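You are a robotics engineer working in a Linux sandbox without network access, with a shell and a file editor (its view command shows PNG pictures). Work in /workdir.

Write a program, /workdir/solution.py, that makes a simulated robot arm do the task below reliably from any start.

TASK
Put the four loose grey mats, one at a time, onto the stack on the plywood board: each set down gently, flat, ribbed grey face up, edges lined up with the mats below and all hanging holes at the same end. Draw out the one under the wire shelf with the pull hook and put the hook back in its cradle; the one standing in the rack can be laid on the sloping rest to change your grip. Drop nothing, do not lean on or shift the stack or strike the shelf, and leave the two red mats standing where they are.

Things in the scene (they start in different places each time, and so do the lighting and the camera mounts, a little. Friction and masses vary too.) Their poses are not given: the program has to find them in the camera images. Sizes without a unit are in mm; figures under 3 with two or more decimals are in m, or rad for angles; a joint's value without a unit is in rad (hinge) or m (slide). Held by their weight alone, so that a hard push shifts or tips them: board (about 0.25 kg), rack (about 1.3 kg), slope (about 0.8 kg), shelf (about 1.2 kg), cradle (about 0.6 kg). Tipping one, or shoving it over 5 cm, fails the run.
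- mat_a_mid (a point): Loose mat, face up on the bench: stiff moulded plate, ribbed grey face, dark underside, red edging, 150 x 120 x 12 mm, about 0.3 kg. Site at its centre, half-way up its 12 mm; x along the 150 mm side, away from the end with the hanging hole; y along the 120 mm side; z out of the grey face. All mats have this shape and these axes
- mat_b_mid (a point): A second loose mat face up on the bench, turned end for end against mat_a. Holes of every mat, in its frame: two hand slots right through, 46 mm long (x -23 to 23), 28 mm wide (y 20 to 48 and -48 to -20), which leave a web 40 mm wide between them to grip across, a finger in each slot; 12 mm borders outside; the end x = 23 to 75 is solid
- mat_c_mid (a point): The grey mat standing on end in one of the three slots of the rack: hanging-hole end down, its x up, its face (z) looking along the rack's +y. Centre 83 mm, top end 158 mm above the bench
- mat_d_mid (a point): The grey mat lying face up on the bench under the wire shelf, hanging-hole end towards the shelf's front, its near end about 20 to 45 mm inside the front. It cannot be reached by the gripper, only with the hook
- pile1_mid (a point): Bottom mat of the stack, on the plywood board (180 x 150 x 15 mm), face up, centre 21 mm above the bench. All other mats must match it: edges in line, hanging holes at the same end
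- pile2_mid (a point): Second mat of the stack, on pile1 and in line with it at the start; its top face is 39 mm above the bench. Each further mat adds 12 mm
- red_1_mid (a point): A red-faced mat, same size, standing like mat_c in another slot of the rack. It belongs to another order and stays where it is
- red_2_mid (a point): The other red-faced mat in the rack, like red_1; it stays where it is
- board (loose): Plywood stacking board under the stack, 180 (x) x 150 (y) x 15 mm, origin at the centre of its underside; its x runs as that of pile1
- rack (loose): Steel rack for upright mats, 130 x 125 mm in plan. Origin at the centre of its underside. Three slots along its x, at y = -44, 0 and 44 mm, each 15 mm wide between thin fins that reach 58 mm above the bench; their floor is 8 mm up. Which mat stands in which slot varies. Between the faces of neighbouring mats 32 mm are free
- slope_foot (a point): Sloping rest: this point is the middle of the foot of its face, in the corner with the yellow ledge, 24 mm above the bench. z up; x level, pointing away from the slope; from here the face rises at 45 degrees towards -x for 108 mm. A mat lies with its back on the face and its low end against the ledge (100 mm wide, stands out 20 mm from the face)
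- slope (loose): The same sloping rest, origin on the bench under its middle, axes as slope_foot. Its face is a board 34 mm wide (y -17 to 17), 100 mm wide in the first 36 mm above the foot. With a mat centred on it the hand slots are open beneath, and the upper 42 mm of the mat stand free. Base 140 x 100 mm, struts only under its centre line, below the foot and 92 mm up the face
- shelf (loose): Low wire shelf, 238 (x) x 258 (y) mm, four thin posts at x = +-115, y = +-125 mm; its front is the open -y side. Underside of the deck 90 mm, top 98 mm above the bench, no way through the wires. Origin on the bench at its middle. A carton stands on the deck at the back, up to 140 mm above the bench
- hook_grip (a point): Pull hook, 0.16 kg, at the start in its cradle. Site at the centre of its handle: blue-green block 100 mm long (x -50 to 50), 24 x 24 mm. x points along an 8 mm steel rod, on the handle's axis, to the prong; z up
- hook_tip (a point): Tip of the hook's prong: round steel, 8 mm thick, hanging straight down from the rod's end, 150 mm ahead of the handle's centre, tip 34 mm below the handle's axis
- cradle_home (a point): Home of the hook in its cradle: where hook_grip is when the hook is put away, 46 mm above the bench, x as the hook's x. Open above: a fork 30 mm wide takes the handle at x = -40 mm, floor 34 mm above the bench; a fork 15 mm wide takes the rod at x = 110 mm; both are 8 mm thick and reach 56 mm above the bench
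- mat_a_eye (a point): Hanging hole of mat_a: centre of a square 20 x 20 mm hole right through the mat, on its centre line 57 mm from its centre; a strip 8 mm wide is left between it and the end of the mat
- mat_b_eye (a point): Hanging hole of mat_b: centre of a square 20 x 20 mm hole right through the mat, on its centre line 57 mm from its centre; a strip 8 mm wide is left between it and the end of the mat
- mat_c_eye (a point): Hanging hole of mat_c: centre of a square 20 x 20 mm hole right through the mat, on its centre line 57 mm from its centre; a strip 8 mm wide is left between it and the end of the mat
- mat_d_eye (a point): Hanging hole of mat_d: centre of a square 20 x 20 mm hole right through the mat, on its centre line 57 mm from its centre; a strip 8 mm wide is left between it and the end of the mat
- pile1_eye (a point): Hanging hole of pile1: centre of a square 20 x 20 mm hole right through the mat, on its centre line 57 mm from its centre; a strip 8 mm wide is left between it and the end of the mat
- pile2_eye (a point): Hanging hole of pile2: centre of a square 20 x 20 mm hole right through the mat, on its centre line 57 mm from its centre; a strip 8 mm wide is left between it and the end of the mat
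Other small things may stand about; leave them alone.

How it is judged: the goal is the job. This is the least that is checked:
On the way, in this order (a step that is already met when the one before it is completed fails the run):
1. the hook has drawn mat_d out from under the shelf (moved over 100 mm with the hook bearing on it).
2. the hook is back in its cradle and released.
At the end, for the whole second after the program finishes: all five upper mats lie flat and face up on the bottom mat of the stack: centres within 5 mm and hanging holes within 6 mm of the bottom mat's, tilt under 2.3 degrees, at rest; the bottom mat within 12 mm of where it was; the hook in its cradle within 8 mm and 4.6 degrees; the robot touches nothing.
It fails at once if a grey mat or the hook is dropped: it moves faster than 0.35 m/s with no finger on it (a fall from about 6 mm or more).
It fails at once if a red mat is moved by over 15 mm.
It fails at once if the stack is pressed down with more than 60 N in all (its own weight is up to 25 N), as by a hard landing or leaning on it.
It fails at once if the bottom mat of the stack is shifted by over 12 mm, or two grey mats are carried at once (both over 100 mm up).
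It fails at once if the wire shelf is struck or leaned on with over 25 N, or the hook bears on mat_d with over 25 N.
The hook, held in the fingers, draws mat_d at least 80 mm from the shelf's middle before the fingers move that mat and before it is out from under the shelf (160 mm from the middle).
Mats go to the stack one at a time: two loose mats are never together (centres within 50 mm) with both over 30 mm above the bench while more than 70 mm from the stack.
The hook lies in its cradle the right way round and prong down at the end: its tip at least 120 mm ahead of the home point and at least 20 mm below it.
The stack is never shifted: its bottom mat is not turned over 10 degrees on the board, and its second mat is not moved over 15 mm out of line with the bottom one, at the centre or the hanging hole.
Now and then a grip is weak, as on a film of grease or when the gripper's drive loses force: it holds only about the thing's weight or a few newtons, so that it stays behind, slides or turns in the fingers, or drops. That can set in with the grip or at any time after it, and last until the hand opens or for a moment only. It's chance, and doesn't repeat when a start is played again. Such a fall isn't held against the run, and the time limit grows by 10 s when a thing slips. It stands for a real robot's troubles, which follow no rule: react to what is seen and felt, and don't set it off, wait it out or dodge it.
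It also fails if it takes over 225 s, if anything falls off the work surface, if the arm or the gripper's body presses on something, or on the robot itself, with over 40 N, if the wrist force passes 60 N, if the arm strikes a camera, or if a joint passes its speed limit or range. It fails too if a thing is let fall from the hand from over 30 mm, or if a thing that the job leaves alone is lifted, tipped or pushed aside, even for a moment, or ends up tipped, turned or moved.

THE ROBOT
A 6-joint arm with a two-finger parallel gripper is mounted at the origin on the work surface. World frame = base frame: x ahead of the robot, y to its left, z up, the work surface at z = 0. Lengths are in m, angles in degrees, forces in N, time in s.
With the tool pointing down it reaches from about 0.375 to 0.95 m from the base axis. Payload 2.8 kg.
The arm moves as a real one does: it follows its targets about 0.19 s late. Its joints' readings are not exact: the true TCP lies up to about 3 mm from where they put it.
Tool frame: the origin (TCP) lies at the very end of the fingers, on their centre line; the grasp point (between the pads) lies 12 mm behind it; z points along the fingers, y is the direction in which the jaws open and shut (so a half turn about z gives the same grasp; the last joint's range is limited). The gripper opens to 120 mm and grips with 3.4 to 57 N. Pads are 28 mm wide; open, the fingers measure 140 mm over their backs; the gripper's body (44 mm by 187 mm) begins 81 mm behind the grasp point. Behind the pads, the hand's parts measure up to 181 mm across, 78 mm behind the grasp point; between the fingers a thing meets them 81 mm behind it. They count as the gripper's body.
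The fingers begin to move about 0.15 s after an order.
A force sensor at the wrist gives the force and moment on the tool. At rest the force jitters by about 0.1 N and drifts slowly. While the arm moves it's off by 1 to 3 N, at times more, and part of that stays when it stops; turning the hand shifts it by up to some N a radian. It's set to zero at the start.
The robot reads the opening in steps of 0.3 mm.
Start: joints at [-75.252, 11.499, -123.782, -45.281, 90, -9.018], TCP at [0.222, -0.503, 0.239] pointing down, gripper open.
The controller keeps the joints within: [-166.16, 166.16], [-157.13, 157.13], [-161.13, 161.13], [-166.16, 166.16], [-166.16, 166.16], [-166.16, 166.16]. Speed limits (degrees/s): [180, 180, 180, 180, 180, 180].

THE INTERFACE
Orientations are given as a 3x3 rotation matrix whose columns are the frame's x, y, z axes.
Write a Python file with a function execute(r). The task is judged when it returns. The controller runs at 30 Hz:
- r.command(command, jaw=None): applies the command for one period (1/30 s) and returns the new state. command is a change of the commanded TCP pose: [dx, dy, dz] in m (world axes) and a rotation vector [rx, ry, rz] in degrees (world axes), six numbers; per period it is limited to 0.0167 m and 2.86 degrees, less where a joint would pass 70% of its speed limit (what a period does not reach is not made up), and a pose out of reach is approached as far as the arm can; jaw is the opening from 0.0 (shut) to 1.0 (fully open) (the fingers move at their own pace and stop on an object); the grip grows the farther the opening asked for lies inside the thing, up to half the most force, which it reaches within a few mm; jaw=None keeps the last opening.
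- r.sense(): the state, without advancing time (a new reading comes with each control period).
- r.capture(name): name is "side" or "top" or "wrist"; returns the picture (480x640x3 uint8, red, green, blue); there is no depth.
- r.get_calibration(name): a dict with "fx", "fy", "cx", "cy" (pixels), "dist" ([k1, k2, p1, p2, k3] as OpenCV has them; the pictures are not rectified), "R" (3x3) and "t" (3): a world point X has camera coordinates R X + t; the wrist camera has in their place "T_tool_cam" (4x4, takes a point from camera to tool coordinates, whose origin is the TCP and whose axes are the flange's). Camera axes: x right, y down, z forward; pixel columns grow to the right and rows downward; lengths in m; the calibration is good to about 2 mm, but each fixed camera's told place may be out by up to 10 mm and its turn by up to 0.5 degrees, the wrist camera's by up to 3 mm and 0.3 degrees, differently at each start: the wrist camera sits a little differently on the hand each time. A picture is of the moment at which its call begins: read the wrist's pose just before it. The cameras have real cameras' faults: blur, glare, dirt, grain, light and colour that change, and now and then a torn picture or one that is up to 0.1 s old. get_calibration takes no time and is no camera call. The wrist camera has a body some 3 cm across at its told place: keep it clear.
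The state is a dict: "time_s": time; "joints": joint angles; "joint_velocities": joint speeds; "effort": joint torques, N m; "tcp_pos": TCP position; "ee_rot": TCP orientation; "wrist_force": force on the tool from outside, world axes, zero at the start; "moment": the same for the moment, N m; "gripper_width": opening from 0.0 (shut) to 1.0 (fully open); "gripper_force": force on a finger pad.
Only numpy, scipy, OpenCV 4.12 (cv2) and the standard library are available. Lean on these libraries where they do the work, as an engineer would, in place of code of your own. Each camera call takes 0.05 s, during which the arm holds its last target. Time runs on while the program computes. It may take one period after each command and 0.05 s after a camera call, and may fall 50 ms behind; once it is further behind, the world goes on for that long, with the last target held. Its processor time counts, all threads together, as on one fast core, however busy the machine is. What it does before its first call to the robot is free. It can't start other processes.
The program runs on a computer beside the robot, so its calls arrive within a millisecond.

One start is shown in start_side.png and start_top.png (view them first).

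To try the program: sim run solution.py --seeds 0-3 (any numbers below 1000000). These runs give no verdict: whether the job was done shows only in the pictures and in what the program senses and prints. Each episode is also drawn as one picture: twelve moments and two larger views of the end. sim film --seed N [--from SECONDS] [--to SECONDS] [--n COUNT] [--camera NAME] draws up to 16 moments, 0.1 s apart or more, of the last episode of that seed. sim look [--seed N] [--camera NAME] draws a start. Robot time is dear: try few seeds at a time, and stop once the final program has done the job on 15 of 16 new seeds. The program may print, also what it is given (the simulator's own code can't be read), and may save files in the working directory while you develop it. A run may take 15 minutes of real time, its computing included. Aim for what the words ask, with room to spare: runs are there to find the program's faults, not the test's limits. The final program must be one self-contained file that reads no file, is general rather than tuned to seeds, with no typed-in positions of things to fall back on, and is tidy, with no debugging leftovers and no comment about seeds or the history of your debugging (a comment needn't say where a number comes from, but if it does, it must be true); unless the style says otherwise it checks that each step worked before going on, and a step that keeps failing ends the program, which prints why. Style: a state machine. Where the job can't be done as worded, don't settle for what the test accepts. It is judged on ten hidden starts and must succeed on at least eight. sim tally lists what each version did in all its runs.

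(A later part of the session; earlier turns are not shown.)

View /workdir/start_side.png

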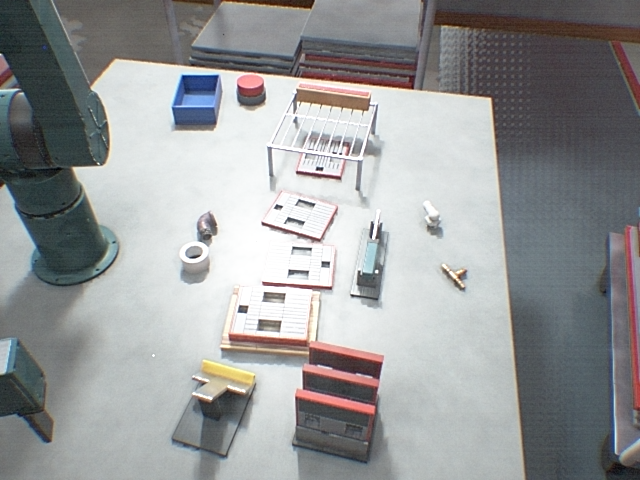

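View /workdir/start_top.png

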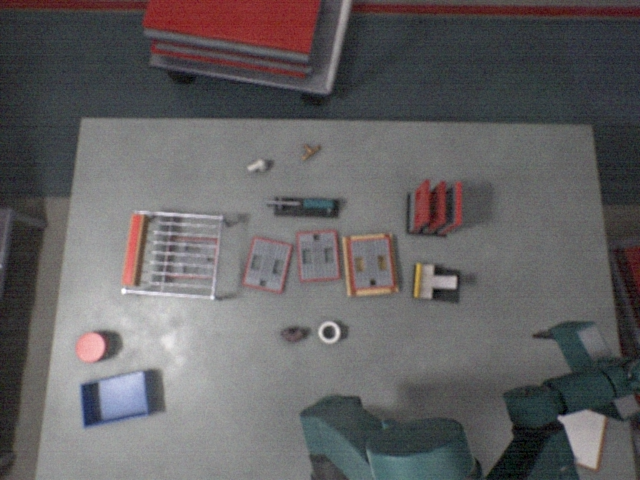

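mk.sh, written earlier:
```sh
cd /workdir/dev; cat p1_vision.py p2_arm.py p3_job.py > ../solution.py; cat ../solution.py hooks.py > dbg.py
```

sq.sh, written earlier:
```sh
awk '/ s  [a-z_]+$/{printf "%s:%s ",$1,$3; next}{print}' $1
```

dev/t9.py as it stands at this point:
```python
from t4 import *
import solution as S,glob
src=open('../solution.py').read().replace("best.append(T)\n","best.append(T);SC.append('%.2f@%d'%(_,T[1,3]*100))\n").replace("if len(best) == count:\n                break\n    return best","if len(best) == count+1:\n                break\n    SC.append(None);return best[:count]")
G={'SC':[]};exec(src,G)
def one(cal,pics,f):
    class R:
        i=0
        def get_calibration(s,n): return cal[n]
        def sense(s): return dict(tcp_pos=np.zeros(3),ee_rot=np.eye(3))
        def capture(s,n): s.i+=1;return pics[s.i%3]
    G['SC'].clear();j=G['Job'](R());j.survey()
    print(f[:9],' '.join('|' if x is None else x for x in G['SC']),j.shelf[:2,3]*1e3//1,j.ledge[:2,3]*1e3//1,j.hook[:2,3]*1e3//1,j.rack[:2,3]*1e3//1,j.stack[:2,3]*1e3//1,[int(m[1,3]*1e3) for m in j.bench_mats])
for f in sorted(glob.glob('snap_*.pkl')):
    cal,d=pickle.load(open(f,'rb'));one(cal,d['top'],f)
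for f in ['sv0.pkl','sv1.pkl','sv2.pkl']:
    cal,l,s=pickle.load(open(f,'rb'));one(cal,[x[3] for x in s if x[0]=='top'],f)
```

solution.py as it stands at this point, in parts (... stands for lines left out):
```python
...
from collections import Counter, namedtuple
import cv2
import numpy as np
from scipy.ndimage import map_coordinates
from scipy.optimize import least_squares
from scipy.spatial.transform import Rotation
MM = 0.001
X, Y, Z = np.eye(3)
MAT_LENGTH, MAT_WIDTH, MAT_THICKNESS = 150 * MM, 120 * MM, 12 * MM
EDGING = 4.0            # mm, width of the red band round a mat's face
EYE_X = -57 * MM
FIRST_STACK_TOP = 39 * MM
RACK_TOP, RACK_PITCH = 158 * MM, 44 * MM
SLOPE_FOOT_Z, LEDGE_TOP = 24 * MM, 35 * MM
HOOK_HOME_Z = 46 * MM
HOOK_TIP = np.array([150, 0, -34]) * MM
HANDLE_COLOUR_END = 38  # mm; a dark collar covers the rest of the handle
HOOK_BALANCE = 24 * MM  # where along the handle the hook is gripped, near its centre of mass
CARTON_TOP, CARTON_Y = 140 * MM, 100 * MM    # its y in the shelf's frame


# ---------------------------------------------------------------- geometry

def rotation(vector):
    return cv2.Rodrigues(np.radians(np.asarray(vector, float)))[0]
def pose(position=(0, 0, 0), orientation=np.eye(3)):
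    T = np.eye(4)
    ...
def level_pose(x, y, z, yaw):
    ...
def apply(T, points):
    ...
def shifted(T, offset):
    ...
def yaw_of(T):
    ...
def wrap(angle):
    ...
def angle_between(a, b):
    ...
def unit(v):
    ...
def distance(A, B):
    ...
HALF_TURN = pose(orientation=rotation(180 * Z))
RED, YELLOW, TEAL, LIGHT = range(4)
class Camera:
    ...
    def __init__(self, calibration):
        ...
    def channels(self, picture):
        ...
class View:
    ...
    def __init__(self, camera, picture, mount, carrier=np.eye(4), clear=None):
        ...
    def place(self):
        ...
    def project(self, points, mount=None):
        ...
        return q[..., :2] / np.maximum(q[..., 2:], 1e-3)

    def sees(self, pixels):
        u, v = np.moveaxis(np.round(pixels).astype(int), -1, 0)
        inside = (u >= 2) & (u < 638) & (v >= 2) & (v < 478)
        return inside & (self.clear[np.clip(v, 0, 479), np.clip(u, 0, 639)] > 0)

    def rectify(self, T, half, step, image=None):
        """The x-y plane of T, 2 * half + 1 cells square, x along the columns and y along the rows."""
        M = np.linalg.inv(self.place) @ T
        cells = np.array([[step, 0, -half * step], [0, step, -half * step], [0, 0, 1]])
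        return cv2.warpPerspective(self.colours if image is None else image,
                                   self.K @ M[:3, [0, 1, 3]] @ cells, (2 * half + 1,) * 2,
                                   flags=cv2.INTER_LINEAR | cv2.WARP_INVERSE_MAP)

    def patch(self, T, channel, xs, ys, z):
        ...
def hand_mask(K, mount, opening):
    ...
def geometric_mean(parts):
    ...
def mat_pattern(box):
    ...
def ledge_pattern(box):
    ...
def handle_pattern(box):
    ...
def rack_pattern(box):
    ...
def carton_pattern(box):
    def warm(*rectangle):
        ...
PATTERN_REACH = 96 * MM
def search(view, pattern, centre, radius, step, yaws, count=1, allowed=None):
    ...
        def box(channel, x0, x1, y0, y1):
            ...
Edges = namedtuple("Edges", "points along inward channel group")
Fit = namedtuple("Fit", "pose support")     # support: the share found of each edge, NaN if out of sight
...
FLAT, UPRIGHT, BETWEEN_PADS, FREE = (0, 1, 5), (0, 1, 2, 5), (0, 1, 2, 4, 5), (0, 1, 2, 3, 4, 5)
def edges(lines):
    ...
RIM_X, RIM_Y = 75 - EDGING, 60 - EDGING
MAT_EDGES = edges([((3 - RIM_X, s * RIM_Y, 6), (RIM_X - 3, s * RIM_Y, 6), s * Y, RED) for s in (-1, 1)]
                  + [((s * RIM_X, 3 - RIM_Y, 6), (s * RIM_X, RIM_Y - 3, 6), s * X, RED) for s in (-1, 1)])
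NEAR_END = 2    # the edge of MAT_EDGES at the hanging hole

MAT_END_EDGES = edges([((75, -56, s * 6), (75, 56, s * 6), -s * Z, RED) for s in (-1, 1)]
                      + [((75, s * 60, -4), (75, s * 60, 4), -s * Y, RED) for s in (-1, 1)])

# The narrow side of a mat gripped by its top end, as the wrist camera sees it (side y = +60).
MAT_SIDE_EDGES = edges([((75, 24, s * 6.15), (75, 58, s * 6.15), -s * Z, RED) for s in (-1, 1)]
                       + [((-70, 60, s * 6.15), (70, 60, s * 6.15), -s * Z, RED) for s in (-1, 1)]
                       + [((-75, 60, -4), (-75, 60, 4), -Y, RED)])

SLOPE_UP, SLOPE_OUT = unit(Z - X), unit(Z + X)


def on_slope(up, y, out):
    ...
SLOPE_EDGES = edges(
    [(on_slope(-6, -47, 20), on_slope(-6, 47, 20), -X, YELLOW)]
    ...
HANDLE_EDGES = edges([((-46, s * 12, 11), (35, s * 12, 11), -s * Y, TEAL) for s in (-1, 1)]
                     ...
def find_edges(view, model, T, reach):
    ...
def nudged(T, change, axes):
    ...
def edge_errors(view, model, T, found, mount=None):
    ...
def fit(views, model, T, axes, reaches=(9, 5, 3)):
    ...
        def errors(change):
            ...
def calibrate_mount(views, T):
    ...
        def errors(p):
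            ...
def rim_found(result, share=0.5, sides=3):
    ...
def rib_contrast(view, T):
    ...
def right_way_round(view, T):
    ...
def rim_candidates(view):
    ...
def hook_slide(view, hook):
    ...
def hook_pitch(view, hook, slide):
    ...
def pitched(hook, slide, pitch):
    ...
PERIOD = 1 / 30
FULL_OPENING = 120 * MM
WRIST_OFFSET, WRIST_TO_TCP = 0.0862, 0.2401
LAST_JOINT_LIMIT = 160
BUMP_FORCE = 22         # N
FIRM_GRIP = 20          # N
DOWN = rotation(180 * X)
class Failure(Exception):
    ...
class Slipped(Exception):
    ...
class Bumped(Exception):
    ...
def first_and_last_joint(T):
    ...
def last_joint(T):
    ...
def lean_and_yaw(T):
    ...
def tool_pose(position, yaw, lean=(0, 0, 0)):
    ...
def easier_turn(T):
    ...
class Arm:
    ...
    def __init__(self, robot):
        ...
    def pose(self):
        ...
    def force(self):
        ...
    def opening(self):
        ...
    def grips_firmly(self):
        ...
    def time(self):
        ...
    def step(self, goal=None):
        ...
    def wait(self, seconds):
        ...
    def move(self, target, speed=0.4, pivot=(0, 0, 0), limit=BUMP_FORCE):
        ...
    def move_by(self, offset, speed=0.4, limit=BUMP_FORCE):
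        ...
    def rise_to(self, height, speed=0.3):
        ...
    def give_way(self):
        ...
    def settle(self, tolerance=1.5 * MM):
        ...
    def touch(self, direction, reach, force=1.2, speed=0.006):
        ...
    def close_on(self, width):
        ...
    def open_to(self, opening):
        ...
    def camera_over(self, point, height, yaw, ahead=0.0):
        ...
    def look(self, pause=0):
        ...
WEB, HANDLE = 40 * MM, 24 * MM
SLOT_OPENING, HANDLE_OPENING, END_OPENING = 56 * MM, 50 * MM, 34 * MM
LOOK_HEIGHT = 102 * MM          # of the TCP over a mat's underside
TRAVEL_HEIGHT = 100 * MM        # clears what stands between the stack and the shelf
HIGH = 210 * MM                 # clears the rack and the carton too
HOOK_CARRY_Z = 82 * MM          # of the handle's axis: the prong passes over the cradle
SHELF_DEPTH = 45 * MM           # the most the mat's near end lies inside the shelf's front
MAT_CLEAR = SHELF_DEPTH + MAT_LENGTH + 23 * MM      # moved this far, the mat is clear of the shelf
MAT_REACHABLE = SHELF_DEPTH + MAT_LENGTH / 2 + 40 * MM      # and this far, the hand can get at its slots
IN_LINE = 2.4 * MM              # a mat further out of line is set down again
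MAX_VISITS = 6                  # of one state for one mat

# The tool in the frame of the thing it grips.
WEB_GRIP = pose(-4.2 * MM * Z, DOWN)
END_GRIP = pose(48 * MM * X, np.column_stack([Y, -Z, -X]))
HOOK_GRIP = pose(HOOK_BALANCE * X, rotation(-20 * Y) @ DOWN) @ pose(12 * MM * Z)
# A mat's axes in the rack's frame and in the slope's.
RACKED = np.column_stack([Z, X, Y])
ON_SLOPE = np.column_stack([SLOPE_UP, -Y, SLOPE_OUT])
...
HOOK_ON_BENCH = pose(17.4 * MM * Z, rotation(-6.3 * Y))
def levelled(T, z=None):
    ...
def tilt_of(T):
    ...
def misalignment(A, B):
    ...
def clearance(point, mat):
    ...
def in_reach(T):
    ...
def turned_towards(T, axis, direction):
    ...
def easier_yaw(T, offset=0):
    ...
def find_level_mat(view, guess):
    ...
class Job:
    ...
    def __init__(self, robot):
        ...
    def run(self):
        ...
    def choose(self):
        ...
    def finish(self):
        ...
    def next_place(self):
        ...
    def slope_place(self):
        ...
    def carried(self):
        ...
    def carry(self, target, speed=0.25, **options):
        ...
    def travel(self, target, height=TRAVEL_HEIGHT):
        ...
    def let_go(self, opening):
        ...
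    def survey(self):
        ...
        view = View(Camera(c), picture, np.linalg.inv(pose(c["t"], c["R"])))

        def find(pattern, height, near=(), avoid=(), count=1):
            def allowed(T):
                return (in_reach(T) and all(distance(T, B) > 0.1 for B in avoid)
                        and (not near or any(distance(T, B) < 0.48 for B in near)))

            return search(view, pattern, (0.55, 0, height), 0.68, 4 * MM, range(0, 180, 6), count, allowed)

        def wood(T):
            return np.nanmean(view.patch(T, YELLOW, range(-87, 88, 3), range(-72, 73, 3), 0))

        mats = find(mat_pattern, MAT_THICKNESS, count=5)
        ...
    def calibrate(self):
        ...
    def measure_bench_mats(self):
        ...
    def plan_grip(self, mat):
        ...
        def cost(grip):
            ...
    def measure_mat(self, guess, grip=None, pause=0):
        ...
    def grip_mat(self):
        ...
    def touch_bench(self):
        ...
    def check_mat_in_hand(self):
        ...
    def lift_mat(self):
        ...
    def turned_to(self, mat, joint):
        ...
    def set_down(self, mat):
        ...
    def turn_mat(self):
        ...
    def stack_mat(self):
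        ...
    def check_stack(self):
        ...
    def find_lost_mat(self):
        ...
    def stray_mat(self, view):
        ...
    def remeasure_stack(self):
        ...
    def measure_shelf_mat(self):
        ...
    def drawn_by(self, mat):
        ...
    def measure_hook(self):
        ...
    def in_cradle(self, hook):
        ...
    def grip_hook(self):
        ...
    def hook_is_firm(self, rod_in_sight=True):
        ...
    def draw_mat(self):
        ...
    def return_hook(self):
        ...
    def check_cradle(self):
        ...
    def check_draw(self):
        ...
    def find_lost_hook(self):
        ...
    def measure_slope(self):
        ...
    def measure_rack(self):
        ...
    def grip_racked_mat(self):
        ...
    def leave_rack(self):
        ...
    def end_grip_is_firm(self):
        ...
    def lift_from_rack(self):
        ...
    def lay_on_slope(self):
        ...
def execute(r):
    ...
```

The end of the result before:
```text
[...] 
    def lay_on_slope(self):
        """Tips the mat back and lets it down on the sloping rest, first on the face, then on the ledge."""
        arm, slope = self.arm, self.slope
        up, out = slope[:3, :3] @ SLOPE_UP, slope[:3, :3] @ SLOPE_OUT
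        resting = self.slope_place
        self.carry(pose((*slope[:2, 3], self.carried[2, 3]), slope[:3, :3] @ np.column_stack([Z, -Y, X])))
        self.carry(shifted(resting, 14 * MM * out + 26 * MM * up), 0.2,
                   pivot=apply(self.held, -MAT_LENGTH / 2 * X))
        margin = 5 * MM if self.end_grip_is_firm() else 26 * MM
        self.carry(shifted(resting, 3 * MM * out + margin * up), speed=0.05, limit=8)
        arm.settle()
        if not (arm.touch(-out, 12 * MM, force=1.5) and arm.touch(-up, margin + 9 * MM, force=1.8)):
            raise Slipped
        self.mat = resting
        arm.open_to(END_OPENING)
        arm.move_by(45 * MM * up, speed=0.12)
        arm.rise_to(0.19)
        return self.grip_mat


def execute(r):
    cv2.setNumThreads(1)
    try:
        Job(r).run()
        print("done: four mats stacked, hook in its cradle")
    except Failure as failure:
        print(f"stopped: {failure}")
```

```bash
cd /workdir && python3 - <<'E'
p='dev/p1_vision.py';s=open(p).read()
s=s.replace("def rectify(self, T, half, step, image=None):","def rectify(self, T, half, step):")
s=s.replace("""        return cv2.warpPerspective(self.colours if image is None else image,
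                                   self.K @ M[:3, [0, 1, 3]] @ cells, (2 * half + 1,) * 2,""","""        return cv2.warpPerspective(self.colours, self.K @ M[:3, [0, 1, 3]] @ cells, (2 * half + 1,) * 2,""")
s=s.replace("CARTON_TOP, CARTON_Y = 140 * MM, 100 * MM    # its y in the shelf's frame","CARTON_TOP = 140 * MM\nCARTON_Y = 100 * MM     # roughly how far behind the shelf's middle the carton stands")
s=s.replace("as the wrist camera sees it (side y = +60).\n","as the wrist camera sees it (side y = +60).\n# The red shows a little wider than the mat is thick.\n")
open(p,'w').write(s)
p='dev/p3_job.py';s=open(p).read()
s=s.replace("search(view, pattern, (0.55, 0, height), 0.68, 4 * MM, range(0, 180, 6), count, allowed)","search(view, pattern, (*WORK_CENTRE, height), WORK_RADIUS, 4 * MM, range(0, 180, 6), count, allowed)")
s=s.replace("MAX_VISITS = 6 ","WORK_CENTRE, WORK_RADIUS = (0.55, 0), 0.68      # the part of the bench ahead of the arm that is searched\nMAX_VISITS = 6 ")
open(p,'w').write(s)
E
sh dev/mk.sh; awk 'length>120' solution.py; python3 -c "import solution"; sim run solution.py --seeds 200-203 > dev/out.txt 2>&1; sh dev/sq.sh dev/out.txt
```

```text
seed 200: ran (122.59 s, 1.06 s of it while the program computed)
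  peaks (forces smoothed over 0.04 s; joint_speed as a share of its limit): {'wrist_N': 8.63, 'joint_speed': 0.61}
  printed:
0.0:survey 0.0:calibrate 8.8:measure_bench_mats 10.6:choose 10.6:grip_mat 16.4:lift_mat 17.5:stack_mat 22.1:check_stack               out of line by 1.2 mm
23.4:choose 23.4:grip_mat 27.2:lift_mat 28.5:turn_mat 32.5:grip_mat 38.6:lift_mat 42.4:stack_mat 46.7:check_stack               out of line by 0.8 mm
49.0:choose 49.0:measure_shelf_mat 51.8:grip_hook 58.5:draw_mat 67.1:return_hook 73.3:check_cradle 74.7:check_draw 76.3:grip_mat 79.4:lift_mat 82.6:stack_mat 86.9:check_stack               out of line by 0.1 mm
88.1:choose 88.1:measure_slope 89.6:measure_rack 92.8:grip_racked_mat 97.3:lift_from_rack 100.1:lay_on_slope 107.1:grip_mat 112.2:lift_mat 114.7:stack_mat 119.3:check_stack               out of line by 0.4 mm
120.6:choose 120.6:finish     done: four mats stacked, hook in its cradle
seed 201: ran (124.51 s, 1.09 s of it while the program computed)
  peaks (forces smoothed over 0.04 s; joint_speed as a share of its limit): {'wrist_N': 8.79, 'joint_speed': 0.57}
  printed:
0.0:survey 0.0:calibrate 8.9:measure_bench_mats 11.1:choose 11.1:grip_mat 17.1:lift_mat 21.1:stack_mat 25.4:check_stack               out of line by 1.6 mm
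26.7:choose 26.7:grip_mat 33.8:grip_mat 37.2:lift_mat 38.5:stack_mat 43.1:check_stack               out of line by 0.7 mm
44.4:choose 44.4:measure_shelf_mat 47.4:grip_hook 54.1:grip_hook 59.5:draw_mat 68.3:return_hook 74.4:check_cradle 75.8:check_draw 77.5:grip_mat 80.6:lift_mat 83.7:stack_mat 88.2:check_stack               out of line by 0.5 mm
89.4:choose 89.4:measure_slope 91.0:measure_rack 94.1:grip_racked_mat 98.4:lift_from_rack 101.3:lay_on_slope 108.4:grip_mat 113.5:lift_mat 115.9:stack_mat 121.3:check_stack               out of line by 0.2 mm
122.5:choose 122.5:finish     done: four mats stacked, hook in its cradle
seed 202: ran (116.47 s, 1.07 s of it while the program computed)
  peaks (forces smoothed over 0.04 s; joint_speed as a share of its limit): {'wrist_N': 12.36, 'joint_speed': 0.6}
  printed:
0.0:survey 0.0:calibrate 8.9:measure_bench_mats 10.8:choose 10.8:grip_mat 16.8:lift_mat 17.9:stack_mat 22.0:check_stack               out of line by 1.2 mm
23.2:choose 23.2:grip_mat 27.5:lift_mat 31.4:stack_mat 35.6:check_stack               out of line by 0.7 mm
36.9:choose 36.9:measure_shelf_mat 42.0:grip_hook 47.9:draw_mat 57.0:return_hook 64.9:check_cradle 67.7:check_draw 69.4:grip_mat 72.5:lift_mat 75.9:stack_mat 80.3:check_stack               out of line by 0.5 mm
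81.6:choose 81.6:measure_slope 83.0:measure_rack 86.3:grip_racked_mat 90.7:lift_from_rack 93.5:lay_on_slope 100.9:grip_mat 106.1:lift_mat 108.6:stack_mat 113.2:check_stack               out of line by 0.6 mm
114.5:choose 114.5:finish     done: four mats stacked, hook in its cradle
seed 203: ran (120.85 s, 1.08 s of it while the program computed)
  peaks (forces smoothed over 0.04 s; joint_speed as a share of its limit): {'wrist_N': 8.75, 'joint_speed': 0.62}
  printed:
0.0:survey 0.0:calibrate 8.9:measure_bench_mats 10.7:choose 10.7:grip_mat 16.5:lift_mat 17.6:stack_mat 22.4:check_stack               out of line by 1.6 mm
23.6:choose 23.6:grip_mat 27.5:lift_mat 28.9:turn_mat 32.9:grip_mat 38.5:lift_mat 41.8:stack_mat 46.2:check_stack               out of line by 0.6 mm
47.5:choose 47.5:measure_shelf_mat 50.6:grip_hook 56.3:draw_mat 64.7:return_hook 70.8:check_cradle 72.4:check_draw 74.0:grip_mat 77.4:lift_mat 80.8:stack_mat 85.1:check_stack               out of line by 0.3 mm
86.4:choose 86.4:measure_slope 87.8:measure_rack 91.0:grip_racked_mat 95.5:lift_from_rack 98.3:lay_on_slope 105.4:grip_mat 110.5:lift_mat 113.0:stack_mat 117.7:check_stack               out of line by 0.7 mm
118.9:choose 118.9:finish     done: four mats stacked, hook in its cradle
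seed 200 drawn, picture: /workdir/pics/film_50_200.png
seed 201 drawn, picture: /workdir/pics/film_50_201.png
seed 202 drawn, picture: /workdir/pics/film_50_202.png
seed 203 drawn, picture: /workdir/pics/film_50_203.png
4 run
```

View /workdir/pics/film_50_202.png

View /workdir/pics/film_50_201.png

```bash
cd /workdir && sim tally | tail -2
```

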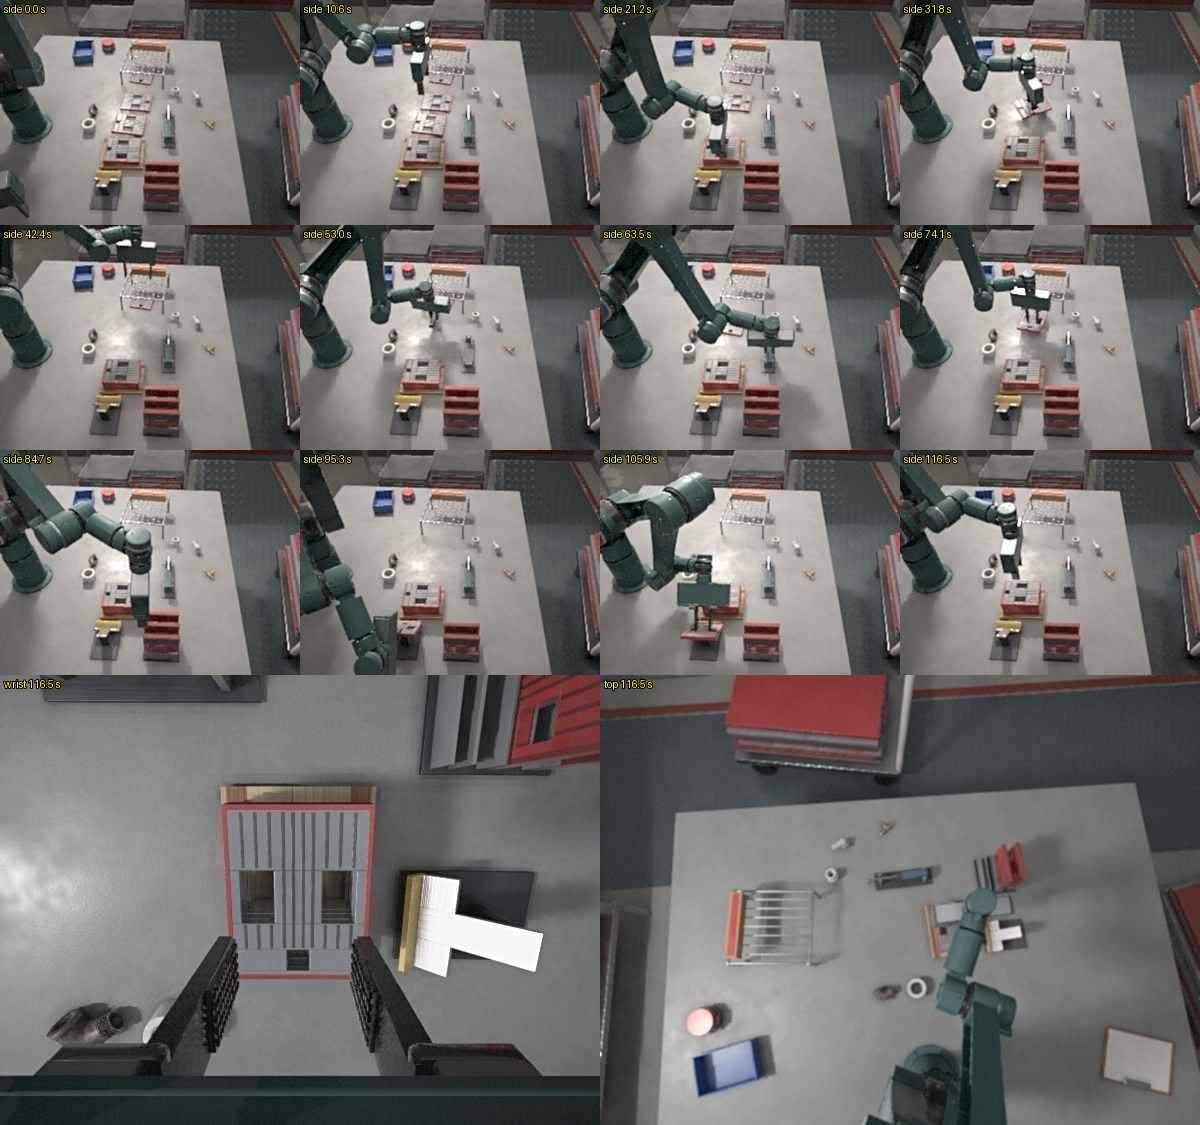

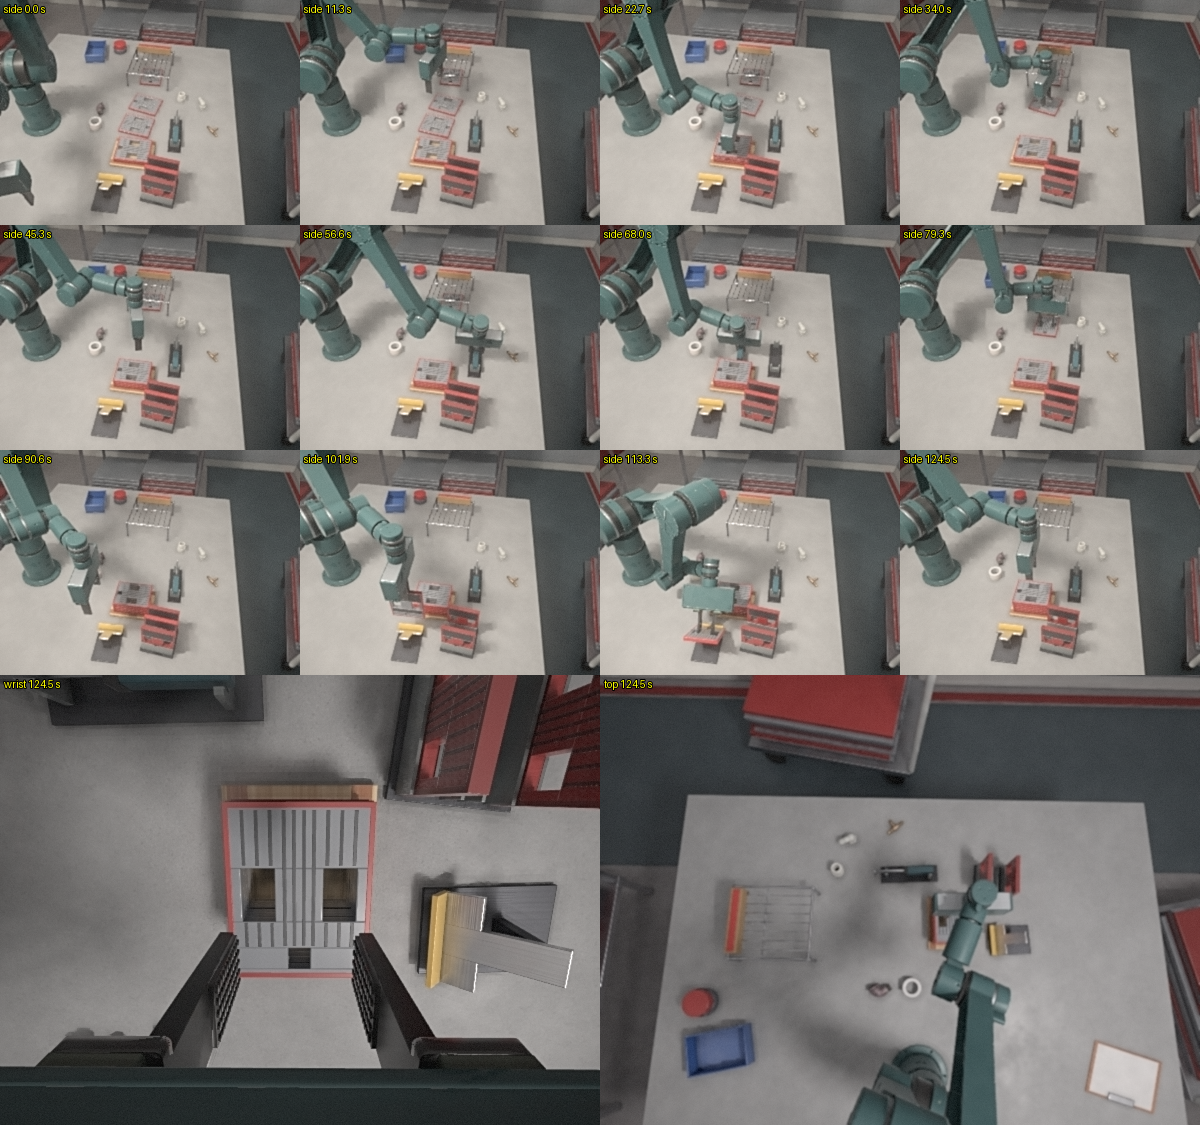

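```text
version 11, dev/rk.py: 4 runs, on seeds 4,6,16,104; peak wrist force 2 N, highest fall 0 mm, largest shift of a thing to be left alone 0 mm
version 12, solution.py as it stands: 4 runs, on seeds 200-203; peak wrist force 12 N, highest fall 0 mm, largest shift of a thing to be left alone 2 mm
```

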